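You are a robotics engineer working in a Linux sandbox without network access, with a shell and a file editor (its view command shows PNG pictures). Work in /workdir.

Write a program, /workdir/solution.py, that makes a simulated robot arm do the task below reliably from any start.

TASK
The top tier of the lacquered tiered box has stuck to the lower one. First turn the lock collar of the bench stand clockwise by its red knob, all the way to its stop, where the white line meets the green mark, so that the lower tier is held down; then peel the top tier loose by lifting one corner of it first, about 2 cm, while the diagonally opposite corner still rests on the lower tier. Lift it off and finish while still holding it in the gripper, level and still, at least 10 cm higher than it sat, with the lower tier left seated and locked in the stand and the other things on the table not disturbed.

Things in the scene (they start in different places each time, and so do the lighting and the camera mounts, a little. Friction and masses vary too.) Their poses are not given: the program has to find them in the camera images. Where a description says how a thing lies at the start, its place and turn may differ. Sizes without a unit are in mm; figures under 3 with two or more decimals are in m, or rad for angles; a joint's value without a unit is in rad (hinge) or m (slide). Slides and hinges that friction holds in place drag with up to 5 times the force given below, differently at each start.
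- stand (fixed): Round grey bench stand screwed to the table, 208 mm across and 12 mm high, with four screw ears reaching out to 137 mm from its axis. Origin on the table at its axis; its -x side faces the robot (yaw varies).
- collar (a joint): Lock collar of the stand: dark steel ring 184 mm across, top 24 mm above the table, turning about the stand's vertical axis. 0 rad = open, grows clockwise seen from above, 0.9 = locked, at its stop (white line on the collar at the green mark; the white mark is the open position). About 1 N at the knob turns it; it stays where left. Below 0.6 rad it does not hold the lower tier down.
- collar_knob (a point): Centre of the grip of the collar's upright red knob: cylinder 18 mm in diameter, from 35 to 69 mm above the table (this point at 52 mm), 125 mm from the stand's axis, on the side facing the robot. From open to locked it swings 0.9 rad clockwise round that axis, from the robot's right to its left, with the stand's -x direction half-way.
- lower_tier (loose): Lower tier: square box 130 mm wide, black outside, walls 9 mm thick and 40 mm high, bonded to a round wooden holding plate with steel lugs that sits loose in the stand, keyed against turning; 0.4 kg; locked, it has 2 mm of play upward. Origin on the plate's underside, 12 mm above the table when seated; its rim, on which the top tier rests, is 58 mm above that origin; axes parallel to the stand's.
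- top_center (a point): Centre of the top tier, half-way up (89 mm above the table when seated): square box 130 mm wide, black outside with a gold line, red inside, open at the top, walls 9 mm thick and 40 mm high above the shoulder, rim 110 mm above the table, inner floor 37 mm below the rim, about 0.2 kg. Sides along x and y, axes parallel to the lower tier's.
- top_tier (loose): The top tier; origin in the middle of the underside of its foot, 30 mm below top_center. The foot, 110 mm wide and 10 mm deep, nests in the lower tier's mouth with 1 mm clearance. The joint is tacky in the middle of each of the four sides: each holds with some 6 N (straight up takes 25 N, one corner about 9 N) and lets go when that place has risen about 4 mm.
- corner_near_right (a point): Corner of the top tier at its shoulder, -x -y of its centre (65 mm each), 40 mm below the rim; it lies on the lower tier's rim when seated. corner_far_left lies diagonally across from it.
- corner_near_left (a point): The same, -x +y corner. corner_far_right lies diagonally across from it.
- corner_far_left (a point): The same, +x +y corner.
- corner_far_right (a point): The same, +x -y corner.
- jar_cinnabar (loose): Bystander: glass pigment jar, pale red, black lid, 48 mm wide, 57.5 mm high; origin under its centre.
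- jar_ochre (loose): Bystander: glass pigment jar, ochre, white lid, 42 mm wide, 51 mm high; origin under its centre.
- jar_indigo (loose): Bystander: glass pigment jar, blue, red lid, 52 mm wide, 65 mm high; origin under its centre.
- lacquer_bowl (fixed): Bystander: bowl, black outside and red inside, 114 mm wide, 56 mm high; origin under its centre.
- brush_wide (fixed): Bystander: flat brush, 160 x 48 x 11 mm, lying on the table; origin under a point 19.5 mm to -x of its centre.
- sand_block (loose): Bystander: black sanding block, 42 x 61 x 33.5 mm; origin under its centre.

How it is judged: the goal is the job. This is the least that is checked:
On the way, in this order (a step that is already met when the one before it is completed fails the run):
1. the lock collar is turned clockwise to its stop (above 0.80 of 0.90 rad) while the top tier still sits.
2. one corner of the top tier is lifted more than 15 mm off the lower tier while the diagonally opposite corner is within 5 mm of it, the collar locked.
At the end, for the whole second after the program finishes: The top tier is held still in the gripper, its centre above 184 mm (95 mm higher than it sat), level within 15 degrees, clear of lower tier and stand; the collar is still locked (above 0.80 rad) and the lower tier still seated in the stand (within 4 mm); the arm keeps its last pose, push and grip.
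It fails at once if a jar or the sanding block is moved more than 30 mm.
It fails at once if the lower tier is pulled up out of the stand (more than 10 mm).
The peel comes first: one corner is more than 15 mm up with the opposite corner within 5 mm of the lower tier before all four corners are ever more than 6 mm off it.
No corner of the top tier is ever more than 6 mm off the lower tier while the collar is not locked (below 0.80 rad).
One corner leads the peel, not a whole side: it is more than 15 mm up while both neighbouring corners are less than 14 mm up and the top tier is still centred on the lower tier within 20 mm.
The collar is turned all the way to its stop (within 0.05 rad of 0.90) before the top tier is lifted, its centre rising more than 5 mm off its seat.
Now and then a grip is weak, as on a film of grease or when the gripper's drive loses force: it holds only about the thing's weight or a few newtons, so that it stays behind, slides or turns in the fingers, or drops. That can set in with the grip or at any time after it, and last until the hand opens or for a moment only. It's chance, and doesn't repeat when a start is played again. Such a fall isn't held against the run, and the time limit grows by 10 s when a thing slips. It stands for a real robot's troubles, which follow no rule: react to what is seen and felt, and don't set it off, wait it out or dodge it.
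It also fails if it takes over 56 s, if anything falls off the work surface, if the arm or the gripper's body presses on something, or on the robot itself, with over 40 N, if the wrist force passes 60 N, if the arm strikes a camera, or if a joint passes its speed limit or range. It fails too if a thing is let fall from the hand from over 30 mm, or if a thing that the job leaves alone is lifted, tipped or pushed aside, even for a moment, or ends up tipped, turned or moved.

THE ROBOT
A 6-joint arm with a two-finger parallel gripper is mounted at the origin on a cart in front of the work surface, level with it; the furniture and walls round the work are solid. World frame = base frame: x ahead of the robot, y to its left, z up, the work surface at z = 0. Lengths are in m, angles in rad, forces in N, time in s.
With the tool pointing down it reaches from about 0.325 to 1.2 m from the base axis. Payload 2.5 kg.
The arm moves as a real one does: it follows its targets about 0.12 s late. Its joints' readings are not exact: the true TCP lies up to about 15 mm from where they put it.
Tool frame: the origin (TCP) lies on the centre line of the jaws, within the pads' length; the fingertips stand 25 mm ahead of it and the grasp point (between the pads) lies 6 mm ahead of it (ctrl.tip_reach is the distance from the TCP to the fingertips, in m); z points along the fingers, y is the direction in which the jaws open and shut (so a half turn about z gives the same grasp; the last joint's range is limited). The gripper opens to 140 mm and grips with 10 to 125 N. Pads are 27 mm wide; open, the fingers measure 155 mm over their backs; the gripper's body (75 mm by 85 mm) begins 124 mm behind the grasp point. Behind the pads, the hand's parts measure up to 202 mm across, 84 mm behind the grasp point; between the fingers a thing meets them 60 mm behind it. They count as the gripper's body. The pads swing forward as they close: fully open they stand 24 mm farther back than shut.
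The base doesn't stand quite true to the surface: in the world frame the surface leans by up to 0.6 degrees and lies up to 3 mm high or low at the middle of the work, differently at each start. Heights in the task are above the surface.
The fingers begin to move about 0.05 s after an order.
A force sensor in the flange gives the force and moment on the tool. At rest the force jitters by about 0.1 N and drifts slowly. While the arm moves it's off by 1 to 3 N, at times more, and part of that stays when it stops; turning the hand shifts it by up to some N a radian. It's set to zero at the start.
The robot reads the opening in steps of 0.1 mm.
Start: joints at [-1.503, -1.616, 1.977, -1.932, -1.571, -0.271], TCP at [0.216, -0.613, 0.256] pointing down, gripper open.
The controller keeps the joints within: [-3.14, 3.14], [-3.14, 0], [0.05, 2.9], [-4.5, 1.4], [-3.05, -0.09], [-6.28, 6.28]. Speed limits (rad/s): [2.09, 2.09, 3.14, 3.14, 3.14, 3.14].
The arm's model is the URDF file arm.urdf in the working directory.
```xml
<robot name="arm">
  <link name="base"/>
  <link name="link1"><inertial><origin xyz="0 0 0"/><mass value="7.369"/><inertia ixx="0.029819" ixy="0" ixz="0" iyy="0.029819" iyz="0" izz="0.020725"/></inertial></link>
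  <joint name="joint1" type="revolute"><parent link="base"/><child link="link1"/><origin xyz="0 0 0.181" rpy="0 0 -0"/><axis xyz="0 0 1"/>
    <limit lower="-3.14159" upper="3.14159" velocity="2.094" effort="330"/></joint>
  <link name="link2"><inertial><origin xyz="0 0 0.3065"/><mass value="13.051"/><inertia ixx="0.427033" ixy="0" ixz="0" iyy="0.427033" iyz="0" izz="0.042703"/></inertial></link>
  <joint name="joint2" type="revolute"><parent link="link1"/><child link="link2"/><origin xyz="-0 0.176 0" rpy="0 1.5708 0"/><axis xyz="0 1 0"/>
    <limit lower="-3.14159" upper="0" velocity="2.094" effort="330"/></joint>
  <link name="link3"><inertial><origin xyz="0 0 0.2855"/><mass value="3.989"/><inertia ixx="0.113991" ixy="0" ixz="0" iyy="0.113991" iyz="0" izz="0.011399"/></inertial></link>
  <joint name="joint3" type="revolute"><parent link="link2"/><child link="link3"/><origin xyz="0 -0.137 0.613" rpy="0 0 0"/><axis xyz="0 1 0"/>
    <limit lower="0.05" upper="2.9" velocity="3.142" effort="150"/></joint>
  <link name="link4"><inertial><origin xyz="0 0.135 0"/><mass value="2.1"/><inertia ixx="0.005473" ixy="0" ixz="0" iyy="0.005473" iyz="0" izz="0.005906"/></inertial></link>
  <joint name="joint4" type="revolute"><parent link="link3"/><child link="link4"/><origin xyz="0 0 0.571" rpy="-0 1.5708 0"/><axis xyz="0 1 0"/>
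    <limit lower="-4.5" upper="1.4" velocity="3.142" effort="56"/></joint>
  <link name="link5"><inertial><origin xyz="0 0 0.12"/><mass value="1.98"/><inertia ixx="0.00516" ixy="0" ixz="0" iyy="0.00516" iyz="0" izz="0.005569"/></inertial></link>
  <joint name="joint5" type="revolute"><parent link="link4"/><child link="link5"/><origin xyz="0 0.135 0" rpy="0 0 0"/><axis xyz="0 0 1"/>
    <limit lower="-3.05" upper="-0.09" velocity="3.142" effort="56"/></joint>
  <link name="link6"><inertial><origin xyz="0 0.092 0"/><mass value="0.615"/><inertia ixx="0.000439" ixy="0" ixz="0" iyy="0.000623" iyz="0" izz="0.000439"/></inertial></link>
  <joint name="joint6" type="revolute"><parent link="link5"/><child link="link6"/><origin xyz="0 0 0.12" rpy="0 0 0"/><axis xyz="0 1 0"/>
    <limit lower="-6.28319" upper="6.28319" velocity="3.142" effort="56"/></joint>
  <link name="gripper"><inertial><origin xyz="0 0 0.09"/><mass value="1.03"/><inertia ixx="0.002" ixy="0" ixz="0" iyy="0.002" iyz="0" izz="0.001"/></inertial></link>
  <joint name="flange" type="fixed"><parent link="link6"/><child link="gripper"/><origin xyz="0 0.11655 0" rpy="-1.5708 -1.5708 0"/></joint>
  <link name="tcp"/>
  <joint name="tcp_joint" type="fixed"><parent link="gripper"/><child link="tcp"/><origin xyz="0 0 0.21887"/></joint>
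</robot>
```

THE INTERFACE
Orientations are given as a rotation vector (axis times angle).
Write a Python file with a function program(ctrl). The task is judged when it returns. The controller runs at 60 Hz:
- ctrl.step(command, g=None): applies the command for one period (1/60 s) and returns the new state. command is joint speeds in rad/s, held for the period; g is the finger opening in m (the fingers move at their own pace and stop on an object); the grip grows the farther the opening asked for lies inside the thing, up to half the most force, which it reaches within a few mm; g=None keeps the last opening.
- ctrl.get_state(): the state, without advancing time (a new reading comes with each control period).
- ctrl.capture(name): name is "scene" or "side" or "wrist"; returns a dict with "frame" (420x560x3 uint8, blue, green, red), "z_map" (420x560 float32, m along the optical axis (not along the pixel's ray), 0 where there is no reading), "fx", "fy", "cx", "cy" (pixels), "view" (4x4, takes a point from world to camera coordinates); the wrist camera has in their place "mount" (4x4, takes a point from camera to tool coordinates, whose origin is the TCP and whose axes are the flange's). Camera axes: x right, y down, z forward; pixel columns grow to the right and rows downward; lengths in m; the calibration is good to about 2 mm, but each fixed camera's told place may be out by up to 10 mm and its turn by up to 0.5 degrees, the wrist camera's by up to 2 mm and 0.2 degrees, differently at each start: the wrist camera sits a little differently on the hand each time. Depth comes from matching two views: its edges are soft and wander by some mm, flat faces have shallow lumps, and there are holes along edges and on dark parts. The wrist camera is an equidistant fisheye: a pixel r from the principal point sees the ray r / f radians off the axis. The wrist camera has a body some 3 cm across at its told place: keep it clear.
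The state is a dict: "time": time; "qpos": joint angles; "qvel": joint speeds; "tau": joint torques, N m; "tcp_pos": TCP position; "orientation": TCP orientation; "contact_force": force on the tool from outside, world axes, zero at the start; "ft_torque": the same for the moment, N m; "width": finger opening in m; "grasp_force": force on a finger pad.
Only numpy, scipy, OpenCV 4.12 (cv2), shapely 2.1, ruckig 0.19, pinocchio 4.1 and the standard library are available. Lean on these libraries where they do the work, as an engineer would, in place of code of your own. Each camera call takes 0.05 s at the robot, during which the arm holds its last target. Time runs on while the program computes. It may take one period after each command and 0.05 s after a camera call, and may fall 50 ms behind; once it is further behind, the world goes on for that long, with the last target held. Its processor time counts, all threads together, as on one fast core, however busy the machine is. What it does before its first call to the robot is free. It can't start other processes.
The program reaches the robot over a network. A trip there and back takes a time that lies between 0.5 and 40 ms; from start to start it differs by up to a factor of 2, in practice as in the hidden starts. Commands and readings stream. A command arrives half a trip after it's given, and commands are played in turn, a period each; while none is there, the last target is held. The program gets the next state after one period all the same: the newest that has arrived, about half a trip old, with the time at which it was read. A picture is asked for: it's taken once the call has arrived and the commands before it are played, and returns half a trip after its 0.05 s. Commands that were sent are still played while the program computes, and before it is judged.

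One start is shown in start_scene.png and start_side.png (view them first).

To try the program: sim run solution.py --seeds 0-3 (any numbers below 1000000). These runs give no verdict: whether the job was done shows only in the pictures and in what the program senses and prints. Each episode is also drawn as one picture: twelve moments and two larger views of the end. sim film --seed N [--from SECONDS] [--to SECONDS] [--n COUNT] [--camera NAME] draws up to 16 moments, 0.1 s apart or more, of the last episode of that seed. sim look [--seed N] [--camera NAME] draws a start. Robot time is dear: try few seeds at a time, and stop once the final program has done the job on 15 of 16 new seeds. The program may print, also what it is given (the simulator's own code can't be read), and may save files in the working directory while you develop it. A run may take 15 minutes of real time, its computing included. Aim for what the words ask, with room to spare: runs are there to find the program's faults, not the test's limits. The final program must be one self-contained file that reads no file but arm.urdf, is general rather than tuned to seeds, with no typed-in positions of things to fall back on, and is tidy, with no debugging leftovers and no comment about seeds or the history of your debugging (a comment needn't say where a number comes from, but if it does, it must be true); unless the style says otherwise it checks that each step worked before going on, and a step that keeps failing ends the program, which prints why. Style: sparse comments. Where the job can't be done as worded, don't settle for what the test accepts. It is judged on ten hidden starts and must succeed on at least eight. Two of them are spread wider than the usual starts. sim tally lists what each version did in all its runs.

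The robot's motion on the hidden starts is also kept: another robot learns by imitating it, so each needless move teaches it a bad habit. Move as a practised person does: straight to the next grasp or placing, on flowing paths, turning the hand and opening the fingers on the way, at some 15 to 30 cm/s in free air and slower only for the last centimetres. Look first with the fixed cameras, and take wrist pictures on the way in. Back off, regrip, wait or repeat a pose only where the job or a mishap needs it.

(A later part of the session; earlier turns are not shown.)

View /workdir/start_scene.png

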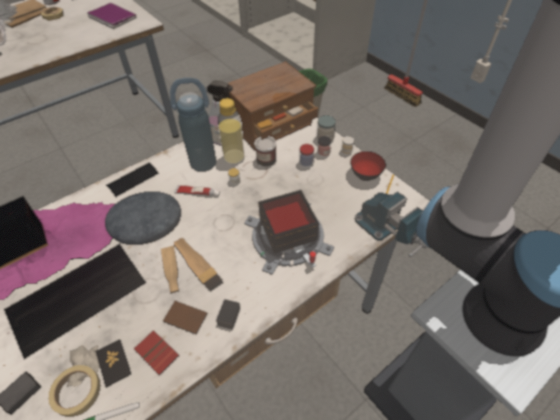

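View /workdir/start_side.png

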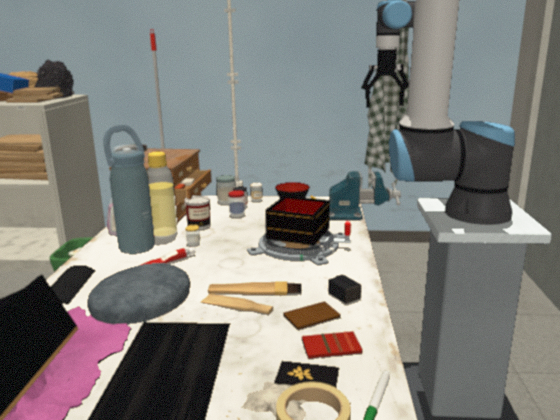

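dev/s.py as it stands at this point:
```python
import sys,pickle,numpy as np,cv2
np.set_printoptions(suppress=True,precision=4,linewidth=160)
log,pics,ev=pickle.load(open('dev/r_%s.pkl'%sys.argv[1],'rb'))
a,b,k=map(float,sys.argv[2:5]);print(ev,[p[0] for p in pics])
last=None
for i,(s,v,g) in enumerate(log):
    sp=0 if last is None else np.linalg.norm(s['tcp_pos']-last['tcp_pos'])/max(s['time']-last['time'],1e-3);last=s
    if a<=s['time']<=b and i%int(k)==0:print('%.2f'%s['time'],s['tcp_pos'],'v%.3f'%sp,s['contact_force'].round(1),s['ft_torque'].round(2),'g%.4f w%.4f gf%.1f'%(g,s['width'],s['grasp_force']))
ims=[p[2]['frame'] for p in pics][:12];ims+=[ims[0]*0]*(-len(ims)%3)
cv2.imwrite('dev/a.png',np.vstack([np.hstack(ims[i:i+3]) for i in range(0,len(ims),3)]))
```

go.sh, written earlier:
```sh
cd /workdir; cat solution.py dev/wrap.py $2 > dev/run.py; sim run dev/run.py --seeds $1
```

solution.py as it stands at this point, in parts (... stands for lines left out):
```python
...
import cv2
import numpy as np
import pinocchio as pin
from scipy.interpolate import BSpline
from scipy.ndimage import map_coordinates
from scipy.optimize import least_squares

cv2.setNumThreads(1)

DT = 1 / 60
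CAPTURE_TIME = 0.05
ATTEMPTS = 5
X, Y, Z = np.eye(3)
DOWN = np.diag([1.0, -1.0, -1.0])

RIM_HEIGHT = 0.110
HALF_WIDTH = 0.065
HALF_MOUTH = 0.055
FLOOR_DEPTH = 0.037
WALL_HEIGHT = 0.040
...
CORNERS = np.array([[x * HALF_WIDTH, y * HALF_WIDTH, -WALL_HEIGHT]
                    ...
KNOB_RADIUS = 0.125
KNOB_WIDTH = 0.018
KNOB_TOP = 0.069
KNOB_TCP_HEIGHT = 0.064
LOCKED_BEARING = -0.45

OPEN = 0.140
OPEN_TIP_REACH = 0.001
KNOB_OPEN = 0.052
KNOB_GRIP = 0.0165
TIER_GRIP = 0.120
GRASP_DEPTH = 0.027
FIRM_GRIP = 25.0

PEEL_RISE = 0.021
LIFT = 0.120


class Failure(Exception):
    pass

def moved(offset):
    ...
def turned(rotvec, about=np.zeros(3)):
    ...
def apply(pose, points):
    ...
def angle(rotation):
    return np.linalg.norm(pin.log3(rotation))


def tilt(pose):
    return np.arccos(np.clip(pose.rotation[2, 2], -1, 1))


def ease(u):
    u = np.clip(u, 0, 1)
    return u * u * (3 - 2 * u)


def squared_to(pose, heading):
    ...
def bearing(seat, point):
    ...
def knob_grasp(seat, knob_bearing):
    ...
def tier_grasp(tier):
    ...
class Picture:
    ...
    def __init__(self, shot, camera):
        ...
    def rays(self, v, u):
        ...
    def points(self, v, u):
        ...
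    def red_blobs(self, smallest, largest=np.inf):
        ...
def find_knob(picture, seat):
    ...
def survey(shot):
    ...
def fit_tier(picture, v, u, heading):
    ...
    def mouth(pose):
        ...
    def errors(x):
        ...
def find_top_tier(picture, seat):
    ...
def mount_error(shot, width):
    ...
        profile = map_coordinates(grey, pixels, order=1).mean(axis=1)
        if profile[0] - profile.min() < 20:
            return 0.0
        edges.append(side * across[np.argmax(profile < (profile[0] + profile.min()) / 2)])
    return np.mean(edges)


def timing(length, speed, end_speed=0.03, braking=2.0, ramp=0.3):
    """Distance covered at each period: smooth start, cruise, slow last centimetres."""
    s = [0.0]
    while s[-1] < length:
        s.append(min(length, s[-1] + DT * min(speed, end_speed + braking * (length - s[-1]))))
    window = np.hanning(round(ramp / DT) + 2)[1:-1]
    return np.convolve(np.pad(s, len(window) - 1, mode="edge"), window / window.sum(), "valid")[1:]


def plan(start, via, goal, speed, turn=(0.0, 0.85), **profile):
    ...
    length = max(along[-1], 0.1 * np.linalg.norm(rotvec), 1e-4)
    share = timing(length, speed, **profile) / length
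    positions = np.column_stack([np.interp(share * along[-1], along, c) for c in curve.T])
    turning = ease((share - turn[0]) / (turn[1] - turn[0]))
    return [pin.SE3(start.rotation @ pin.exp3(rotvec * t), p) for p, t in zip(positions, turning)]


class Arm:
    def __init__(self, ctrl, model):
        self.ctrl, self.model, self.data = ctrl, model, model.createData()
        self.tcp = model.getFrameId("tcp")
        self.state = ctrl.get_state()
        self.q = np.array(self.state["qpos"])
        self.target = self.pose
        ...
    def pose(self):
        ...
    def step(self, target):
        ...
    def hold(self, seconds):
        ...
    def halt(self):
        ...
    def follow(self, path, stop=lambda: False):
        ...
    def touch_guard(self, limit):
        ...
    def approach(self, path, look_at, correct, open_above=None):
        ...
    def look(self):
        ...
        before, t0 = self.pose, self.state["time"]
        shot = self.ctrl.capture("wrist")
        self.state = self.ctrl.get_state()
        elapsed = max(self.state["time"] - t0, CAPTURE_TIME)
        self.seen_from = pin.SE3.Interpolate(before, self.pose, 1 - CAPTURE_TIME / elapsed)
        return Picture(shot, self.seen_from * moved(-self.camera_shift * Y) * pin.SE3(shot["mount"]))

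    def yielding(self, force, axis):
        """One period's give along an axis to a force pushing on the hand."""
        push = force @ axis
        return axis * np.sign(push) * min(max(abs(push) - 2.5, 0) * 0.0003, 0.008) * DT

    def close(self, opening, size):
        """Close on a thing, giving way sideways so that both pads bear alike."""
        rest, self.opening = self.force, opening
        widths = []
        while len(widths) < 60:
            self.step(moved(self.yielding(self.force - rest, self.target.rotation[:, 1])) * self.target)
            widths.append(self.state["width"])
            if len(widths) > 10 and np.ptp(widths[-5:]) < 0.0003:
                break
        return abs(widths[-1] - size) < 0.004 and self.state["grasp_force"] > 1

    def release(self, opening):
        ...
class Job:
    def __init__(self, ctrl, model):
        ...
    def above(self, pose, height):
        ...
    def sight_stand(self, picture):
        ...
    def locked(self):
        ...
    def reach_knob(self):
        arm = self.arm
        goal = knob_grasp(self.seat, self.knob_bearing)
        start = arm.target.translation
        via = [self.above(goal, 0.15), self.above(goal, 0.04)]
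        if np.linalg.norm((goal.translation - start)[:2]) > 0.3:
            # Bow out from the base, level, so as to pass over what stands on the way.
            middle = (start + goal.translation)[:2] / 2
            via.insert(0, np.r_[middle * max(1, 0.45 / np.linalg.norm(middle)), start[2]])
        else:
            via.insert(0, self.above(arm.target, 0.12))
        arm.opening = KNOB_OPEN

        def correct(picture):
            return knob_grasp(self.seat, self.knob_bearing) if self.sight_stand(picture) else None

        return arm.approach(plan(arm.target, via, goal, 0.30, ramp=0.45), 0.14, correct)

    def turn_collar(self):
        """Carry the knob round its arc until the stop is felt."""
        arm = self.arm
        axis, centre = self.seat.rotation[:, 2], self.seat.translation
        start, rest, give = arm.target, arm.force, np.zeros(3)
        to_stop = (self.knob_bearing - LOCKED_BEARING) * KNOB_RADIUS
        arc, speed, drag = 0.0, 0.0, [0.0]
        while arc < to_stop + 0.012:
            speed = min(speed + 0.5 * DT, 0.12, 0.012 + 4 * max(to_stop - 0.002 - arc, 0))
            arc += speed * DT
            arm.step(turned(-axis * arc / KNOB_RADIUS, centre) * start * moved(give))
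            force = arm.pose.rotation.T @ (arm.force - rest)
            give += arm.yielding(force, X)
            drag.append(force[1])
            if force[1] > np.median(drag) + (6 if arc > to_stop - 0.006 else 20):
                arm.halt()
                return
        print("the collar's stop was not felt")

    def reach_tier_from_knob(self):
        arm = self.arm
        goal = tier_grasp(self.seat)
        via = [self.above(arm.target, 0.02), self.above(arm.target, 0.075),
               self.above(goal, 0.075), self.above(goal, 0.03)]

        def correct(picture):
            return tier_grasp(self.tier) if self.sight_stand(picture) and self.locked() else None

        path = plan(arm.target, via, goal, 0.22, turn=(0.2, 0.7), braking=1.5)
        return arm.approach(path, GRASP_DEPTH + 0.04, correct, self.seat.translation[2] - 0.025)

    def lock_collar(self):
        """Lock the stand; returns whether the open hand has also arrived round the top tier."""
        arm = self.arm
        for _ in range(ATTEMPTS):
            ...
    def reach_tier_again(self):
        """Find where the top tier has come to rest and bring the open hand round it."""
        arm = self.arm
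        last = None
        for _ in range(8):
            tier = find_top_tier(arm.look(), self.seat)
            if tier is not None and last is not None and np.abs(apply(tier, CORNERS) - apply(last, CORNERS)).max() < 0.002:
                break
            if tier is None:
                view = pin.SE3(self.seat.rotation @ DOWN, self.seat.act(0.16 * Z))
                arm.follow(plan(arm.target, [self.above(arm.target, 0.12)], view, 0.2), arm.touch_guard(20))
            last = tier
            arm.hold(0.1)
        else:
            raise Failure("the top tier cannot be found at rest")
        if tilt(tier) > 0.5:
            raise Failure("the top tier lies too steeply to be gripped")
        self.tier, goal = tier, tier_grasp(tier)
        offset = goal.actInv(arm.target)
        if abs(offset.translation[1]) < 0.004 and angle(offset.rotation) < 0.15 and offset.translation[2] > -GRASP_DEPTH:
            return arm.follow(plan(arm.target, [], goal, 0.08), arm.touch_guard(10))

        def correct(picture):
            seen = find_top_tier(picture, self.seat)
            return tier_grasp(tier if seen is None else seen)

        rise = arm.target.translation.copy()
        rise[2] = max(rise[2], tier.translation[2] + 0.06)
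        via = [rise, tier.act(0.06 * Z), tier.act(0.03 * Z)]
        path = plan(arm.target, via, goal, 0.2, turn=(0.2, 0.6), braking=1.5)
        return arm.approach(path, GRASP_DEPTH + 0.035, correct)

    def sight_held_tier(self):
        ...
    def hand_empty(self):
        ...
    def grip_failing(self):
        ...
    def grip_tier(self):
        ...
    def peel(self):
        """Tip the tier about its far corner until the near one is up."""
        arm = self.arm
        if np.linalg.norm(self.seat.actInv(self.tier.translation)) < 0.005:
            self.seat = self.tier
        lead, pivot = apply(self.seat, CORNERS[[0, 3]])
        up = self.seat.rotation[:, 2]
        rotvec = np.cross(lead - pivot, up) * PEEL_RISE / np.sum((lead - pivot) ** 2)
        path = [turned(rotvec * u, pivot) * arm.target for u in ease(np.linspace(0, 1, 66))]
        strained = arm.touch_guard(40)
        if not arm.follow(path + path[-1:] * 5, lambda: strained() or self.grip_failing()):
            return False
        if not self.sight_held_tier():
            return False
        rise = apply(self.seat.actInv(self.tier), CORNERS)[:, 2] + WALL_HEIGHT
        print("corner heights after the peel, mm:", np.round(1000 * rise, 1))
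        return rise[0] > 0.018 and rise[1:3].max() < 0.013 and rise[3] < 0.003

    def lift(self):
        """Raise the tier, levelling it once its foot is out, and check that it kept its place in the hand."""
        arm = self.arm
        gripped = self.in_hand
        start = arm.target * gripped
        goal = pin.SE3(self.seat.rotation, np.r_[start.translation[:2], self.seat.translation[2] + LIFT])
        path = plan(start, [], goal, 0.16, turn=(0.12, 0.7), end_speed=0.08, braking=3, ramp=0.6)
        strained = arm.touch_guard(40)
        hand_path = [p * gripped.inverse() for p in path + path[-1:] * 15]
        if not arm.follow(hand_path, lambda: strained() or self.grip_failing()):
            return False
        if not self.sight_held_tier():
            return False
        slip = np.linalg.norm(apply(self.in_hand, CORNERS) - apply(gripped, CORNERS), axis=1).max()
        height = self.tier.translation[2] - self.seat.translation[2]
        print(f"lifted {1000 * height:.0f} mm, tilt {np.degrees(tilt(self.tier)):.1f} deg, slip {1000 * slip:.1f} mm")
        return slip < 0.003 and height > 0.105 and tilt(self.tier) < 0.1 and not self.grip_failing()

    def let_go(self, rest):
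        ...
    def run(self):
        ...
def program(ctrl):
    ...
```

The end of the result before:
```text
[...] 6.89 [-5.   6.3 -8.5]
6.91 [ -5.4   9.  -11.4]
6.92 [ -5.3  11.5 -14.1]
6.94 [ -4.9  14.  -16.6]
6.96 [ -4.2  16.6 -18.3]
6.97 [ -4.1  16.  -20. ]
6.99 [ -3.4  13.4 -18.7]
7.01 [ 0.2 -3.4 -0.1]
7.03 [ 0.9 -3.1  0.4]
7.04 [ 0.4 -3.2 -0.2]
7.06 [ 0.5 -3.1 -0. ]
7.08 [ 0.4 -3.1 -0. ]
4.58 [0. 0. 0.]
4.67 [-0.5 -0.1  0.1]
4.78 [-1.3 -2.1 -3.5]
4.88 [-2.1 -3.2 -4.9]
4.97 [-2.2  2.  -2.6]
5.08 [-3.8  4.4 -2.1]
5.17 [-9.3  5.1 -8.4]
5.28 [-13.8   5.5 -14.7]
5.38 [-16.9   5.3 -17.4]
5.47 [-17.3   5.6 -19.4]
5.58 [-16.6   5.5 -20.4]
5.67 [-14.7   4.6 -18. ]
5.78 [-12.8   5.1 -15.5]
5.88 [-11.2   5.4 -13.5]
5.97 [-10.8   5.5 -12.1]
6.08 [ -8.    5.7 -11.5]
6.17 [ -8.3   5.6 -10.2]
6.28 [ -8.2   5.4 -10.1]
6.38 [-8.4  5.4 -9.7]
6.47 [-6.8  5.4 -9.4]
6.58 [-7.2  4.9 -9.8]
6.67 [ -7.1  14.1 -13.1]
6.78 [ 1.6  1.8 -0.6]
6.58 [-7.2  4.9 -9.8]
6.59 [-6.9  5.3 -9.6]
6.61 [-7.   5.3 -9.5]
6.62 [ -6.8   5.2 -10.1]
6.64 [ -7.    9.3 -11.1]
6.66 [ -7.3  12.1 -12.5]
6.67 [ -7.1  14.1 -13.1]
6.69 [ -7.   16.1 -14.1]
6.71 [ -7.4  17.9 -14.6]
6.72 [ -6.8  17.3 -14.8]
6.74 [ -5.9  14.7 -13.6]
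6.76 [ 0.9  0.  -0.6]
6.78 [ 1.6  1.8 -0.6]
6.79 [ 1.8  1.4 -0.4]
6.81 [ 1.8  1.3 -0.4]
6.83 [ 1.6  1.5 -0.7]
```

```bash
cd /workdir; python - <<'E'
s=open('solution.py').read()
def r(a,b):
    global s
    assert s.count(a)==1,a
    s=s.replace(a,b)
r("CAPTURE_TIME = 0.05\n","CAPTURE_TIME = 0.05\nLAG = 0.12\n")
r("PEEL_RISE = 0.021","PEEL_RISE = 0.022")
r("end_speed=0.03, braking=2.0","end_speed=0.04, braking=2.2")
r("goal, 0.30, ramp=0.45)","goal, 0.30, braking=3, ramp=0.4)")
r("turn=(0.2, 0.7), braking=1.5)\n        return arm.approach(path, GRASP_DEPTH + 0.04,","turn=(0.2, 0.7))\n        return arm.approach(path, GRASP_DEPTH + 0.045,")
r("turn=(0.2, 0.6), braking=1.5)","turn=(0.2, 0.6))")
r("""            arm.step(turned(-axis * arc / KNOB_RADIUS, centre) * start * moved(give))
""","""            # The lagging arm cuts inside a curve, so its target runs a little outside.
            outward = -X * (speed * LAG) ** 2 / (2 * KNOB_RADIUS)
            arm.step(turned(-axis * arc / KNOB_RADIUS, centre) * start * moved(give + outward))
""")
r("give += arm.yielding(force, X)","give += yielding(force, X) + yielding(force, Z)")
r('''    def yielding(self, force, axis):
        """One period's give along an axis to a force pushing on the hand."""
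        push = force @ axis
        return axis * np.sign(push) * min(max(abs(push) - 2.5, 0) * 0.0003, 0.008) * DT

''','')
r("self.yielding(","yielding(")
r("class Arm:",'''def yielding(force, axis):
    """One period's give along an axis to a force pushing on the hand."""
    push = force @ axis
    return axis * np.sign(push) * min(max(abs(push) - 2.5, 0) * 0.0003, 0.008) * DT


class Arm:''')
r("rise[0] > 0.018","rise[0] > 0.0175")
r("""        slip = np.linalg.norm(apply(self.in_hand, CORNERS) - apply(gripped, CORNERS), axis=1).max()
""","""        slip = shift(self.in_hand, gripped)
        if SLIP_SEEN < slip < SLIP_LIMIT:
            before = self.in_hand
            arm.hold(0.4)
            if not self.sight_held_tier() or shift(self.in_hand, before) > SLIP_SEEN:
                return False
""")
r("return slip < 0.003 and","return slip < SLIP_LIMIT and")
r("FIRM_GRIP = 25.0\n","FIRM_GRIP = 40.0\nSLIP_SEEN = 0.0013\nSLIP_LIMIT = 0.003\n")
r("np.abs(apply(tier, CORNERS) - apply(last, CORNERS)).max() < 0.002","shift(tier, last) < 0.002")
r("def ease(u):",'''def shift(a, b):
    """The farthest any corner lies apart between two poses of a tier."""
    return np.linalg.norm(apply(a, CORNERS) - apply(b, CORNERS), axis=1).max()


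def ease(u):''')
open('solution.py','w').write(s)
E
sh dev/go.sh 2-9
```

```text
seed 2: ran (13.12 s)
  peaks (forces smoothed over 0.04 s; joint_speed as a share of its limit): {'wrist_N': 19.33, 'joint_speed': 0.43}
  printed:
      4.44 reach_knob -> True  kb 0.282 w 0.0520 gf 0 
      6.42 turn_collar -> None  kb 0.282 w 0.0170 gf 17 
      8.72 reach_tier_from_knob -> True  kb -0.450 w 0.1401 gf 0 
      8.96 grip_tier -> True  kb -0.450 w 0.1279 gf 75 [  0.9   0.5 -25.9]
    corner heights after the peel, mm: [20.4 10.2 10.  -0.2]
      10.19 peel -> True  kb -0.450 w 0.1278 gf 79 [  0.9   0.6 -25.8]
    lifted 120 mm, tilt 0.6 deg, slip 0.5 mm
      11.82 lift -> True  kb -0.450 w 0.1278 gf 78 [  0.9   0.5 -25.8]
    done
      tag 529273
seed 3: ran (13.16 s, 0.07 s of it while the program computed)
  peaks (forces smoothed over 0.04 s; joint_speed as a share of its limit): {'wrist_N': 20.86, 'joint_speed': 0.41}
  printed:
      4.20 reach_knob -> True  kb 0.324 w 0.0520 gf 0 
      6.37 turn_collar -> None  kb 0.324 w 0.0170 gf 16 
      8.69 reach_tier_from_knob -> True  kb -0.450 w 0.1401 gf 0 
      8.93 grip_tier -> True  kb -0.450 w 0.1279 gf 74 [  0.2   0.5 -26.6]
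    corner heights after the peel, mm: [21.1  9.9 10.2 -1. ]
      10.16 peel -> True  kb -0.450 w 0.1276 gf 78 [  0.3   0.6 -26.5]
    lifted 120 mm, tilt 1.6 deg, slip 0.3 mm
      11.79 lift -> True  kb -0.450 w 0.1276 gf 78 [  0.2   0.5 -26.4]
    done
      tag 540938
seed 4: ran (12.81 s)
  peaks (forces smoothed over 0.04 s; joint_speed as a share of its limit): {'wrist_N': 21.01, 'joint_speed': 0.41}
  printed:
      4.18 reach_knob -> True  kb 0.175 w 0.0520 gf 0 
      6.10 turn_collar -> None  kb 0.175 w 0.0172 gf 17 
      8.41 reach_tier_from_knob -> True  kb -0.443 w 0.1401 gf 0 
      8.64 grip_tier -> True  kb -0.443 w 0.1279 gf 76 [  1.3   0.5 -25.9]
    corner heights after the peel, mm: [20.7  9.7 10.3 -0.7]
      9.88 peel -> True  kb -0.443 w 0.1278 gf 78 [  1.2   0.6 -25.7]
    lifted 120 mm, tilt 0.4 deg, slip 0.6 mm
      11.51 lift -> True  kb -0.443 w 0.1278 gf 78 [  1.4   0.6 -25.9]
    done
      tag 545787
seed 5: ran (15.95 s, 0.05 s of it while the program computed)
  peaks (forces smoothed over 0.04 s; joint_speed as a share of its limit): {'wrist_N': 19.68, 'joint_speed': 0.39}
  printed:
      4.32 reach_knob -> True  kb 0.244 w 0.0520 gf 0 
      6.18 turn_collar -> None  kb 0.244 w 0.0172 gf 17 
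      8.49 reach_tier_from_knob -> True  kb -0.449 w 0.1401 gf 0 
      8.72 grip_tier -> True  kb -0.449 w 0.1279 gf 77 [  1.3   0.5 -26.2]
    corner heights after the peel, mm: [17.2  7.4  9.3 -0.5]
      9.96 peel -> False  kb -0.449 w 0.1278 gf 78 [  1.5   0.5 -24.9]
    the top tier slipped during the peel
      10.93 let_go -> None  kb -0.449 w 0.1399 gf 0 [  1.5   0.5 -24.9]
      11.49 reach_tier_again -> True  kb -0.449 w 0.1401 gf 0 [  1.5   0.5 -24.9]
      11.73 grip_tier -> True  kb -0.449 w 0.1279 gf 77 [  0.1   0.5 -26.2]
    corner heights after the peel, mm: [21.  10.2  9.7 -1.1]
      12.97 peel -> True  kb -0.449 w 0.1279 gf 78 [  0.1   0.5 -26.1]
    lifted 120 mm, tilt 1.4 deg, slip 0.2 mm
      14.60 lift -> True  kb -0.449 w 0.1279 gf 78 [  0.1   0.5 -26.1]
    done
      tag 565595
seed 6: ran (13.27 s, 0.08 s of it while the program computed)
  peaks (forces smoothed over 0.04 s; joint_speed as a share of its limit): {'wrist_N': 21.06, 'joint_speed': 0.41}
  printed:
      4.42 reach_knob -> True  kb 0.431 w 0.0520 gf 0 
      6.47 turn_collar -> None  kb 0.431 w 0.0170 gf 17 
      8.78 reach_tier_from_knob -> True  kb -0.446 w 0.1401 gf 0 
      9.03 grip_tier -> True  kb -0.446 w 0.1278 gf 76 [  1.4   0.6 -25.9]
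    corner heights after the peel, mm: [21.   9.9 10.2 -0.9]
      10.26 peel -> True  kb -0.446 w 0.1276 gf 78 [  1.5   0.5 -25.8]
    lifted 120 mm, tilt 0.8 deg, slip 0.2 mm
      11.89 lift -> True  kb -0.446 w 0.1276 gf 78 [  1.4   0.6 -25.8]
    done
      tag 569575
seed 7: ran (13.5 s, 0.06 s of it while the program computed)
  peaks (forces smoothed over 0.04 s; joint_speed as a share of its limit): {'wrist_N': 23.32, 'joint_speed': 0.42}
  printed:
      4.62 reach_knob -> True  kb 0.354 w 0.0520 gf 0 
      6.78 turn_collar -> None  kb 0.354 w 0.0170 gf 17 
      9.10 reach_tier_from_knob -> True  kb -0.450 w 0.1401 gf 0 
      9.33 grip_tier -> True  kb -0.450 w 0.1279 gf 76 [  0.2   0.5 -27.1]
    corner heights after the peel, mm: [20.8  9.9 10.4 -0.5]
      10.57 peel -> True  kb -0.450 w 0.1278 gf 79 [  0.4   0.6 -27.1]
    lifted 120 mm, tilt 1.3 deg, slip 0.4 mm
      12.20 lift -> True  kb -0.450 w 0.1278 gf 79 [  0.3   0.6 -27.1]
    done
      tag 534644
seed 8: ran (13.32 s)
  peaks (forces smoothed over 0.04 s; joint_speed as a share of its limit): {'wrist_N': 20.89, 'joint_speed': 0.39}
  printed:
      4.35 reach_knob -> True  kb 0.377 w 0.0520 gf 0 
      6.58 turn_collar -> None  kb 0.377 w 0.0170 gf 16 
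      8.90 reach_tier_from_knob -> True  kb -0.449 w 0.1401 gf 0 
      9.16 grip_tier -> True  kb -0.449 w 0.1278 gf 76 [  0.6   0.6 -25.9]
    corner heights after the peel, mm: [20.9  9.8 10.3 -0.8]
      10.39 peel -> True  kb -0.449 w 0.1278 gf 79 [  0.6   0.5 -25.8]
    lifted 120 mm, tilt 0.5 deg, slip 0.3 mm
      12.03 lift -> True  kb -0.449 w 0.1278 gf 79 [  0.6   0.6 -25.7]
    done
      tag 541909
seed 9: ran (13.04 s)
  peaks (forces smoothed over 0.04 s; joint_speed as a share of its limit): {'wrist_N': 21.17, 'joint_speed': 0.38}
  printed:
      4.28 reach_knob -> True  kb 0.298 w 0.0520 gf 0 
      6.33 turn_collar -> None  kb 0.298 w 0.0170 gf 16 
      8.62 reach_tier_from_knob -> True  kb -0.455 w 0.1401 gf 0 
      8.88 grip_tier -> True  kb -0.455 w 0.1278 gf 76 [  0.4   0.8 -25.5]
    corner heights after the peel, mm: [21.3  9.6 10.4 -1.3]
      10.11 peel -> True  kb -0.455 w 0.1276 gf 79 [  0.3   0.6 -25.3]
    lifted 120 mm, tilt 0.5 deg, slip 0.6 mm
      11.74 lift -> True  kb -0.455 w 0.1276 gf 79 [  0.1   0.5 -25.4]
    done
      tag 533475
seed 2 drawn, picture: /workdir/pics/film_20_2.png
seed 3 drawn, picture: /workdir/pics/film_20_3.png
seed 4 drawn, picture: /workdir/pics/film_20_4.png
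seed 5 drawn, picture: /workdir/pics/film_20_5.png
seed 6 drawn, picture: /workdir/pics/film_20_6.png
seed 7 drawn, picture: /workdir/pics/film_20_7.png
seed 8 drawn, picture: /workdir/pics/film_20_8.png
seed 9 drawn, picture: /workdir/pics/film_20_9.png
8 run
```

```bash
cd /workdir; python dev/s.py 565595 8.5 12 2; sim film --seed 5 --from 8.8 --to 11.8 --n 12 --camera wrist
```

View /workdir/pics/film_20_5.png

```text
[('reach_knob', 0.1), ('turn_collar', 4.6), ('reach_tier_from_knob', 6.3333), ('grip_tier', 8.4917), ('peel', 8.725), ('let_go', 9.9583), ('reach_tier_again', 10.925), ('grip_tier', 11.4917), ('peel', 11.7333), ('lift', 12.9667)] [0.05, 0.1, 3.2, 7.5583, 8.725, 9.9583, 10.0083, 10.975, 11.125, 11.7333, 12.9667, 14.6]
8.53 [0.6407 0.2321 0.0891] v0.003 [-0.4 -1.8  0.1] [-0.09  0.04  0.05] g0.1200 w0.1401 gf0.0
8.56 [0.6407 0.2321 0.0891] v0.002 [-0.3 -1.4 -0.2] [-0.08  0.02  0.05] g0.1200 w0.1377 gf0.0
8.59 [0.6408 0.2321 0.0891] v0.001 [-0.5 -1.5 -0. ] [-0.08  0.03  0.05] g0.1200 w0.1302 gf0.0
8.62 [0.6415 0.2322 0.0899] v0.047 [ 1.9 -1.1  2.3] [-0.07 -0.42  0.07] g0.1200 w0.1279 gf75.7
8.66 [0.6414 0.2322 0.0898] v0.003 [-0.3 -1.4  9.3] [-0.23 -0.1   0.07] g0.1200 w0.1279 gf76.5
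8.74 [0.6414 0.2322 0.0898] v0.000 [-0.9 -1.5  8.4] [-0.2   0.2   0.07] g0.1200 w0.1279 gf76.6
8.78 [0.6415 0.2322 0.0898] v0.001 [-0.7 -1.4  8.5] [-0.2   0.2   0.07] g0.1200 w0.1279 gf76.6
8.81 [0.6414 0.2322 0.0898] v0.002 [-0.5 -1.9  7.8] [-0.08 -0.08  0.12] g0.1200 w0.1279 gf76.5
8.84 [0.6414 0.2322 0.0898] v0.001 [-0.1 -2.4  6.6] [-0.06 -0.24  0.13] g0.1200 w0.1279 gf76.5
8.88 [0.6414 0.2322 0.0898] v0.001 [-0.2 -2.5  5.3] [ 0.01 -0.24  0.07] g0.1200 w0.1279 gf76.4
8.91 [0.6413 0.2322 0.0898] v0.003 [-0.4 -2.6  3.6] [ 0.08 -0.26  0.07] g0.1200 w0.1279 gf76.3
8.94 [0.6412 0.2322 0.0898] v0.003 [-0.5 -2.1  2.7] [ 0.12 -0.24  0.06] g0.1200 w0.1279 gf76.2
8.97 [0.6412 0.2322 0.0899] v0.004 [-0.5 -2.2  1.5] [ 0.1  -0.19  0.05] g0.1200 w0.1279 gf76.1
9.01 [0.641  0.2322 0.09  ] v0.005 [-0.9 -2.1  0.4] [ 0.09 -0.12  0.06] g0.1200 w0.1279 gf75.9
9.04 [0.641  0.2322 0.0902] v0.006 [-1.1 -1.5 -0.3] [ 0.08 -0.05  0.07] g0.1200 w0.1279 gf75.8
9.07 [0.6409 0.2322 0.0904] v0.007 [-0.9 -1.7 -0.8] [ 0.02 -0.03  0.06] g0.1200 w0.1279 gf75.6
9.11 [0.6409 0.2322 0.0907] v0.007 [-0.9 -1.  -0.8] [ 0.02 -0.05  0.05] g0.1200 w0.1279 gf75.4
9.14 [0.6409 0.2323 0.091 ] v0.011 [-0.6 -1.5 -0.8] [ 0.07 -0.1   0.04] g0.1200 w0.1279 gf75.3
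9.18 [0.6409 0.2323 0.0914] v0.012 [-0.5 -0.8 -2. ] [ 0.28 -0.1   0.04] g0.1200 w0.1279 gf75.1
9.21 [0.6409 0.2324 0.0918] v0.013 [-0.5 -0.9 -2.5] [ 0.25 -0.16  0.04] g0.1200 w0.1279 gf74.7
9.24 [0.6409 0.2324 0.0922] v0.012 [-0.8 -1.4 -2.3] [ 0.19 -0.09  0.05] g0.1200 w0.1279 gf74.2
9.28 [0.641  0.2324 0.0926] v0.013 [-1.  -1.6 -2.6] [ 0.21 -0.02  0.05] g0.1200 w0.1279 gf73.4
9.31 [0.641  0.2325 0.0931] v0.014 [-0.5 -1.3 -3.8] [ 0.25 -0.28  0.06] g0.1200 w0.1278 gf76.6
9.34 [0.6411 0.2325 0.0935] v0.013 [-0.3 -1.4 -4.6] [ 0.13 -0.25  0.06] g0.1200 w0.1278 gf76.7
9.38 [0.6411 0.2326 0.094 ] v0.013 [-0.3 -0.6 -5.8] [ 0.47 -0.41  0.02] g0.1200 w0.1278 gf77.0
9.41 [0.6411 0.2327 0.0945] v0.016 [ 0.1  0.3 -6.9] [ 0.88 -0.58 -0.02] g0.1200 w0.1278 gf77.2
9.44 [0.6412 0.2327 0.0949] v0.013 [-0.4 -1.2 -6.7] [ 0.26 -0.45  0.02] g0.1200 w0.1278 gf77.4
9.47 [0.6412 0.2327 0.0954] v0.015 [-1.  -0.6 -5.1] [ 0.65 -0.24  0.05] g0.1200 w0.1278 gf77.5
9.51 [0.6412 0.2328 0.0958] v0.012 [-0.9 -2.1 -5.6] [ 0.02 -0.31  0.07] g0.1200 w0.1278 gf78.4
9.54 [0.6414 0.2328 0.0964] v0.019 [-1.2 -2.5 -2.1] [-0.04  0.21  0.04] g0.1200 w0.1278 gf78.6
9.57 [0.6415 0.2328 0.0969] v0.015 [-2.8 -2.2 -2.7] [-0.04  0.54 -0.03] g0.1200 w0.1278 gf78.5
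9.61 [0.6416 0.2329 0.0973] v0.012 [-3.3 -2.9 -2.1] [-0.38  0.76  0.04] g0.1200 w0.1278 gf78.5
9.64 [0.6416 0.2329 0.0977] v0.011 [-2.7 -3.3 -3. ] [-0.5   0.49  0.01] g0.1200 w0.1278 gf78.4
9.68 [0.6416 0.2329 0.0981] v0.011 [-2.8 -3.1 -2.9] [-0.59  0.59  0.02] g0.1200 w0.1278 gf78.4
9.71 [0.6417 0.2329 0.0984] v0.010 [-2.7 -3.3 -2.7] [-0.66  0.67  0.02] g0.1200 w0.1278 gf78.4
9.74 [0.6417 0.2329 0.0987] v0.008 [-2.9 -3.9 -2.8] [-0.73  0.73  0.03] g0.1200 w0.1278 gf78.4
9.78 [0.6418 0.233  0.099 ] v0.008 [-3.4 -4.  -2.4] [-0.77  0.77  0.04] g0.1200 w0.1278 gf78.4
9.81 [0.6418 0.233  0.0992] v0.007 [-3.6 -3.6 -2.1] [-0.8   0.82  0.04] g0.1200 w0.1278 gf78.4
9.84 [0.6419 0.233  0.0994] v0.005 [-3.8 -3.9 -2.2] [-0.85  0.86  0.06] g0.1200 w0.1278 gf78.5
9.88 [0.6419 0.233  0.0995] v0.005 [-3.8 -3.8 -2.1] [-0.85  0.88  0.05] g0.1200 w0.1278 gf78.4
9.91 [0.6419 0.233  0.0996] v0.002 [-3.5 -3.9 -2.3] [-0.86  0.85  0.06] g0.1200 w0.1278 gf78.5
10.04 [0.6419 0.233  0.0997] v0.001 [-3.4 -3.8 -2.1] [-0.78  0.74  0.04] g0.1200 w0.1278 gf78.4
10.07 [0.6419 0.233  0.0997] v0.001 [-3.3 -4.2 -2.2] [-0.78  0.73  0.05] g0.1200 w0.1278 gf78.4
10.11 [0.6419 0.233  0.0997] v0.000 [-3.1 -3.7 -2.1] [-0.77  0.74  0.04] g0.1200 w0.1278 gf78.4
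10.14 [0.6419 0.233  0.0997] v0.001 [-3.2 -3.8 -1.6] [-0.75  0.82  0.04] g0.1200 w0.1278 gf78.5
10.18 [0.6419 0.233  0.0996] v0.003 [-3.6 -3.9 -0.7] [-0.76  0.93  0.05] g0.1200 w0.1278 gf78.6
10.21 [0.6419 0.233  0.0994] v0.007 [-3.7 -3.8 -0.8] [-0.82  1.06  0.06] g0.1200 w0.1278 gf78.6
10.24 [0.6418 0.233  0.0989] v0.016 [-4.1 -3.9 -2.2] [-0.92  1.19  0.07] g0.1200 w0.1278 gf78.5
10.28 [0.6419 0.233  0.0983] v0.019 [-4.1 -4.4 -3. ] [-1.03  1.29  0.08] g0.1200 w0.1278 gf78.5
10.31 [0.6419 0.2331 0.0975] v0.026 [-3.8 -4.7 -2.3] [-1.21  1.28  0.12] g0.1200 w0.1278 gf78.4
10.34 [0.642  0.2332 0.0967] v0.023 [-3.1 -3.7  3.9] [-0.93  1.07  0.1 ] g0.1200 w0.1278 gf79.0
10.38 [0.6421 0.2332 0.0961] v0.021 [-2.4 -3.7  0.3] [-0.62  0.47  0.08] g0.1200 w0.1278 gf78.9
10.41 [0.6417 0.2331 0.0952] v0.034 [-3.8 -3.4 -5.1] [-0.77  0.68  0.09] g0.1200 w0.1278 gf78.3
10.44 [0.6411 0.233  0.0942] v0.031 [-2.  -1.3 -4.8] [-0.15  0.01  0.07] g0.1200 w0.1278 gf78.5
10.47 [0.641  0.2328 0.0936] v0.016 [-1.4 -1.4 -2.3] [-0.08  0.1   0.05] g0.1200 w0.1278 gf78.4
10.51 [0.6409 0.2327 0.0931] v0.017 [-1.1 -1.  -2.1] [-0.01 -0.05  0.04] g0.1200 w0.1278 gf78.4
10.54 [0.6408 0.2325 0.0926] v0.015 [-0.9 -1.3 -1.8] [-0.08 -0.03  0.05] g0.1200 w0.1278 gf78.5
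10.57 [0.6407 0.2324 0.0921] v0.015 [-0.9 -1.7 -2.2] [-0.08 -0.05  0.06] g0.1200 w0.1278 gf78.5
10.61 [0.6406 0.2323 0.0917] v0.012 [-0.9 -1.2 -2.2] [ 0.04 -0.06  0.05] g0.1200 w0.1278 gf78.5
10.64 [0.6405 0.2323 0.0915] v0.009 [-0.8 -0.9 -2. ] [ 0.14 -0.12  0.06] g0.1200 w0.1278 gf78.5
10.68 [0.6404 0.2322 0.0913] v0.006 [-0.8 -0.9 -1.1] [ 0.24 -0.13  0.04] g0.1200 w0.1278 gf78.5
10.71 [0.6405 0.2322 0.0912] v0.002 [-1.2 -1.   1. ] [ 0.29 -0.01  0.06] g0.1200 w0.1278 gf78.8
10.74 [0.6405 0.2322 0.0912] v0.001 [-1.1 -1.   0.6] [ 0.28 -0.01  0.06] g0.1200 w0.1278 gf78.8
10.78 [0.6405 0.2322 0.0912] v0.000 [-1.1 -1.2  0.7] [0.26 0.01 0.07] g0.1200 w0.1278 gf78.9
10.81 [0.6405 0.2322 0.0911] v0.001 [-1.  -1.   0.7] [0.27 0.01 0.06] g0.1400 w0.1278 gf78.9
10.84 [0.6405 0.2322 0.0911] v0.002 [-0.8 -0.7 -0.6] [ 0.34 -0.07  0.05] g0.1400 w0.1302 gf5.7
10.88 [0.6405 0.2322 0.0911] v0.002 [-0.9 -1.8  0.7] [-0.09  0.    0.07] g0.1400 w0.1375 gf0.0
10.91 [0.6405 0.2322 0.0911] v0.001 [-1.1 -2.   0.4] [-0.09  0.    0.07] g0.1400 w0.1398 gf0.0
10.99 [0.6405 0.2322 0.0911] v0.000 [-0.8 -2.1  0.5] [-0.09  0.    0.06] g0.1400 w0.1401 gf0.0
11.03 [0.6405 0.2322 0.0911] v0.000 [-0.9 -1.8  0.4] [-0.09 -0.    0.07] g0.1400 w0.1401 gf0.0
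11.06 [0.6405 0.2322 0.0911] v0.001 [-0.9 -2.2  0.5] [-0.09 -0.    0.07] g0.1400 w0.1401 gf0.0
11.14 [0.6405 0.2322 0.0912] v0.000 [-0.8 -1.9  0.5] [-0.09 -0.    0.08] g0.1400 w0.1401 gf0.0
11.18 [0.6405 0.2322 0.0911] v0.001 [-1.  -1.9  0.5] [-0.09 -0.    0.07] g0.1400 w0.1401 gf0.0
11.21 [0.6405 0.2322 0.0911] v0.001 [-0.8 -2.   0.5] [-0.09 -0.01  0.07] g0.1400 w0.1401 gf0.0
11.24 [0.6405 0.2322 0.0911] v0.001 [-0.6 -1.8  0.3] [-0.09 -0.01  0.07] g0.1400 w0.1401 gf0.0
11.28 [0.6406 0.2321 0.0911] v0.004 [-0.3 -1.7  0.4] [-0.08 -0.02  0.07] g0.1400 w0.1401 gf0.0
11.31 [0.6409 0.2321 0.091 ] v0.008 [-0.2 -1.5  0.2] [-0.07 -0.09  0.05] g0.1400 w0.1401 gf0.0
11.34 [0.6412 0.232  0.0908] v0.013 [ 0.  -1.9  0.1] [-0.1  -0.1   0.06] g0.1400 w0.1401 gf0.0
11.38 [0.6415 0.232  0.0905] v0.014 [-0.8 -1.4 -0.3] [-0.09 -0.01  0.06] g0.1400 w0.1401 gf0.0
11.41 [0.6418 0.2319 0.0901] v0.014 [-1.3 -1.4  0.3] [-0.09  0.08  0.06] g0.1400 w0.1401 gf0.0
11.44 [0.6421 0.2319 0.0898] v0.013 [-1.4 -1.5  0.2] [-0.08  0.12  0.06] g0.1400 w0.1401 gf0.0
11.47 [0.6422 0.2318 0.0895] v0.010 [-1.9 -1.6  0.3] [-0.09  0.13  0.07] g0.1400 w0.1401 gf0.0
11.51 [0.6423 0.2318 0.0893] v0.007 [-1.5 -1.7 -0.1] [-0.1   0.12  0.08] g0.1200 w0.1401 gf0.0
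11.54 [0.6424 0.2318 0.0891] v0.004 [-1.3 -1.9  0.1] [-0.09  0.09  0.06] g0.1200 w0.1401 gf0.0
11.57 [0.6425 0.2317 0.0891] v0.004 [-1.  -1.6 -0.3] [-0.08  0.09  0.07] g0.1200 w0.1341 gf0.0
11.61 [0.6428 0.2318 0.0893] v0.022 [-2.1 -1.8 26.8] [-0.59  1.06  0.07] g0.1200 w0.1282 gf67.9
11.64 [0.6434 0.2318 0.0898] v0.004 [-2.6 -0.5  7.5] [0.02 0.74 0.04] g0.1200 w0.1279 gf76.3
11.68 [0.6433 0.2318 0.0898] v0.001 [-2.2 -0.6 10.6] [-0.04  0.6   0.05] g0.1200 w0.1279 gf76.5
11.77 [0.6434 0.2318 0.0898] v0.000 [-2.5 -0.3 10.4] [-0.09  0.66  0.04] g0.1200 w0.1279 gf76.6
11.80 [0.6434 0.2318 0.0898] v0.001 [-2.6 -0.8 10.4] [-0.09  0.65  0.05] g0.1200 w0.1279 gf76.6
11.83 [0.6433 0.2318 0.0898] v0.001 [-2.2 -0.4  9.7] [-0.03  0.53  0.06] g0.1200 w0.1279 gf76.6
11.87 [0.6433 0.2319 0.0898] v0.004 [-1.6 -0.6  8.4] [0.24 0.31 0.08] g0.1200 w0.1279 gf76.3
11.90 [0.6433 0.2319 0.0899] v0.001 [-1.  -0.9  6.3] [0.6  0.02 0.11] g0.1200 w0.1279 gf76.2
11.93 [0.6432 0.2319 0.0899] v0.001 [-0.8 -0.8  5.2] [ 0.68 -0.12  0.05] g0.1200 w0.1279 gf76.1
11.97 [0.6432 0.2319 0.09  ] v0.003 [-0.9 -0.5  4.3] [ 0.69 -0.18  0.05] g0.1200 w0.1279 gf76.1
12.00 [0.6431 0.2319 0.0901] v0.003 [-0.6 -0.5  2.8] [ 0.62 -0.29  0.05] g0.1200 w0.1279 gf76.0
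picture: /workdir/pics/part_1_5.png
```

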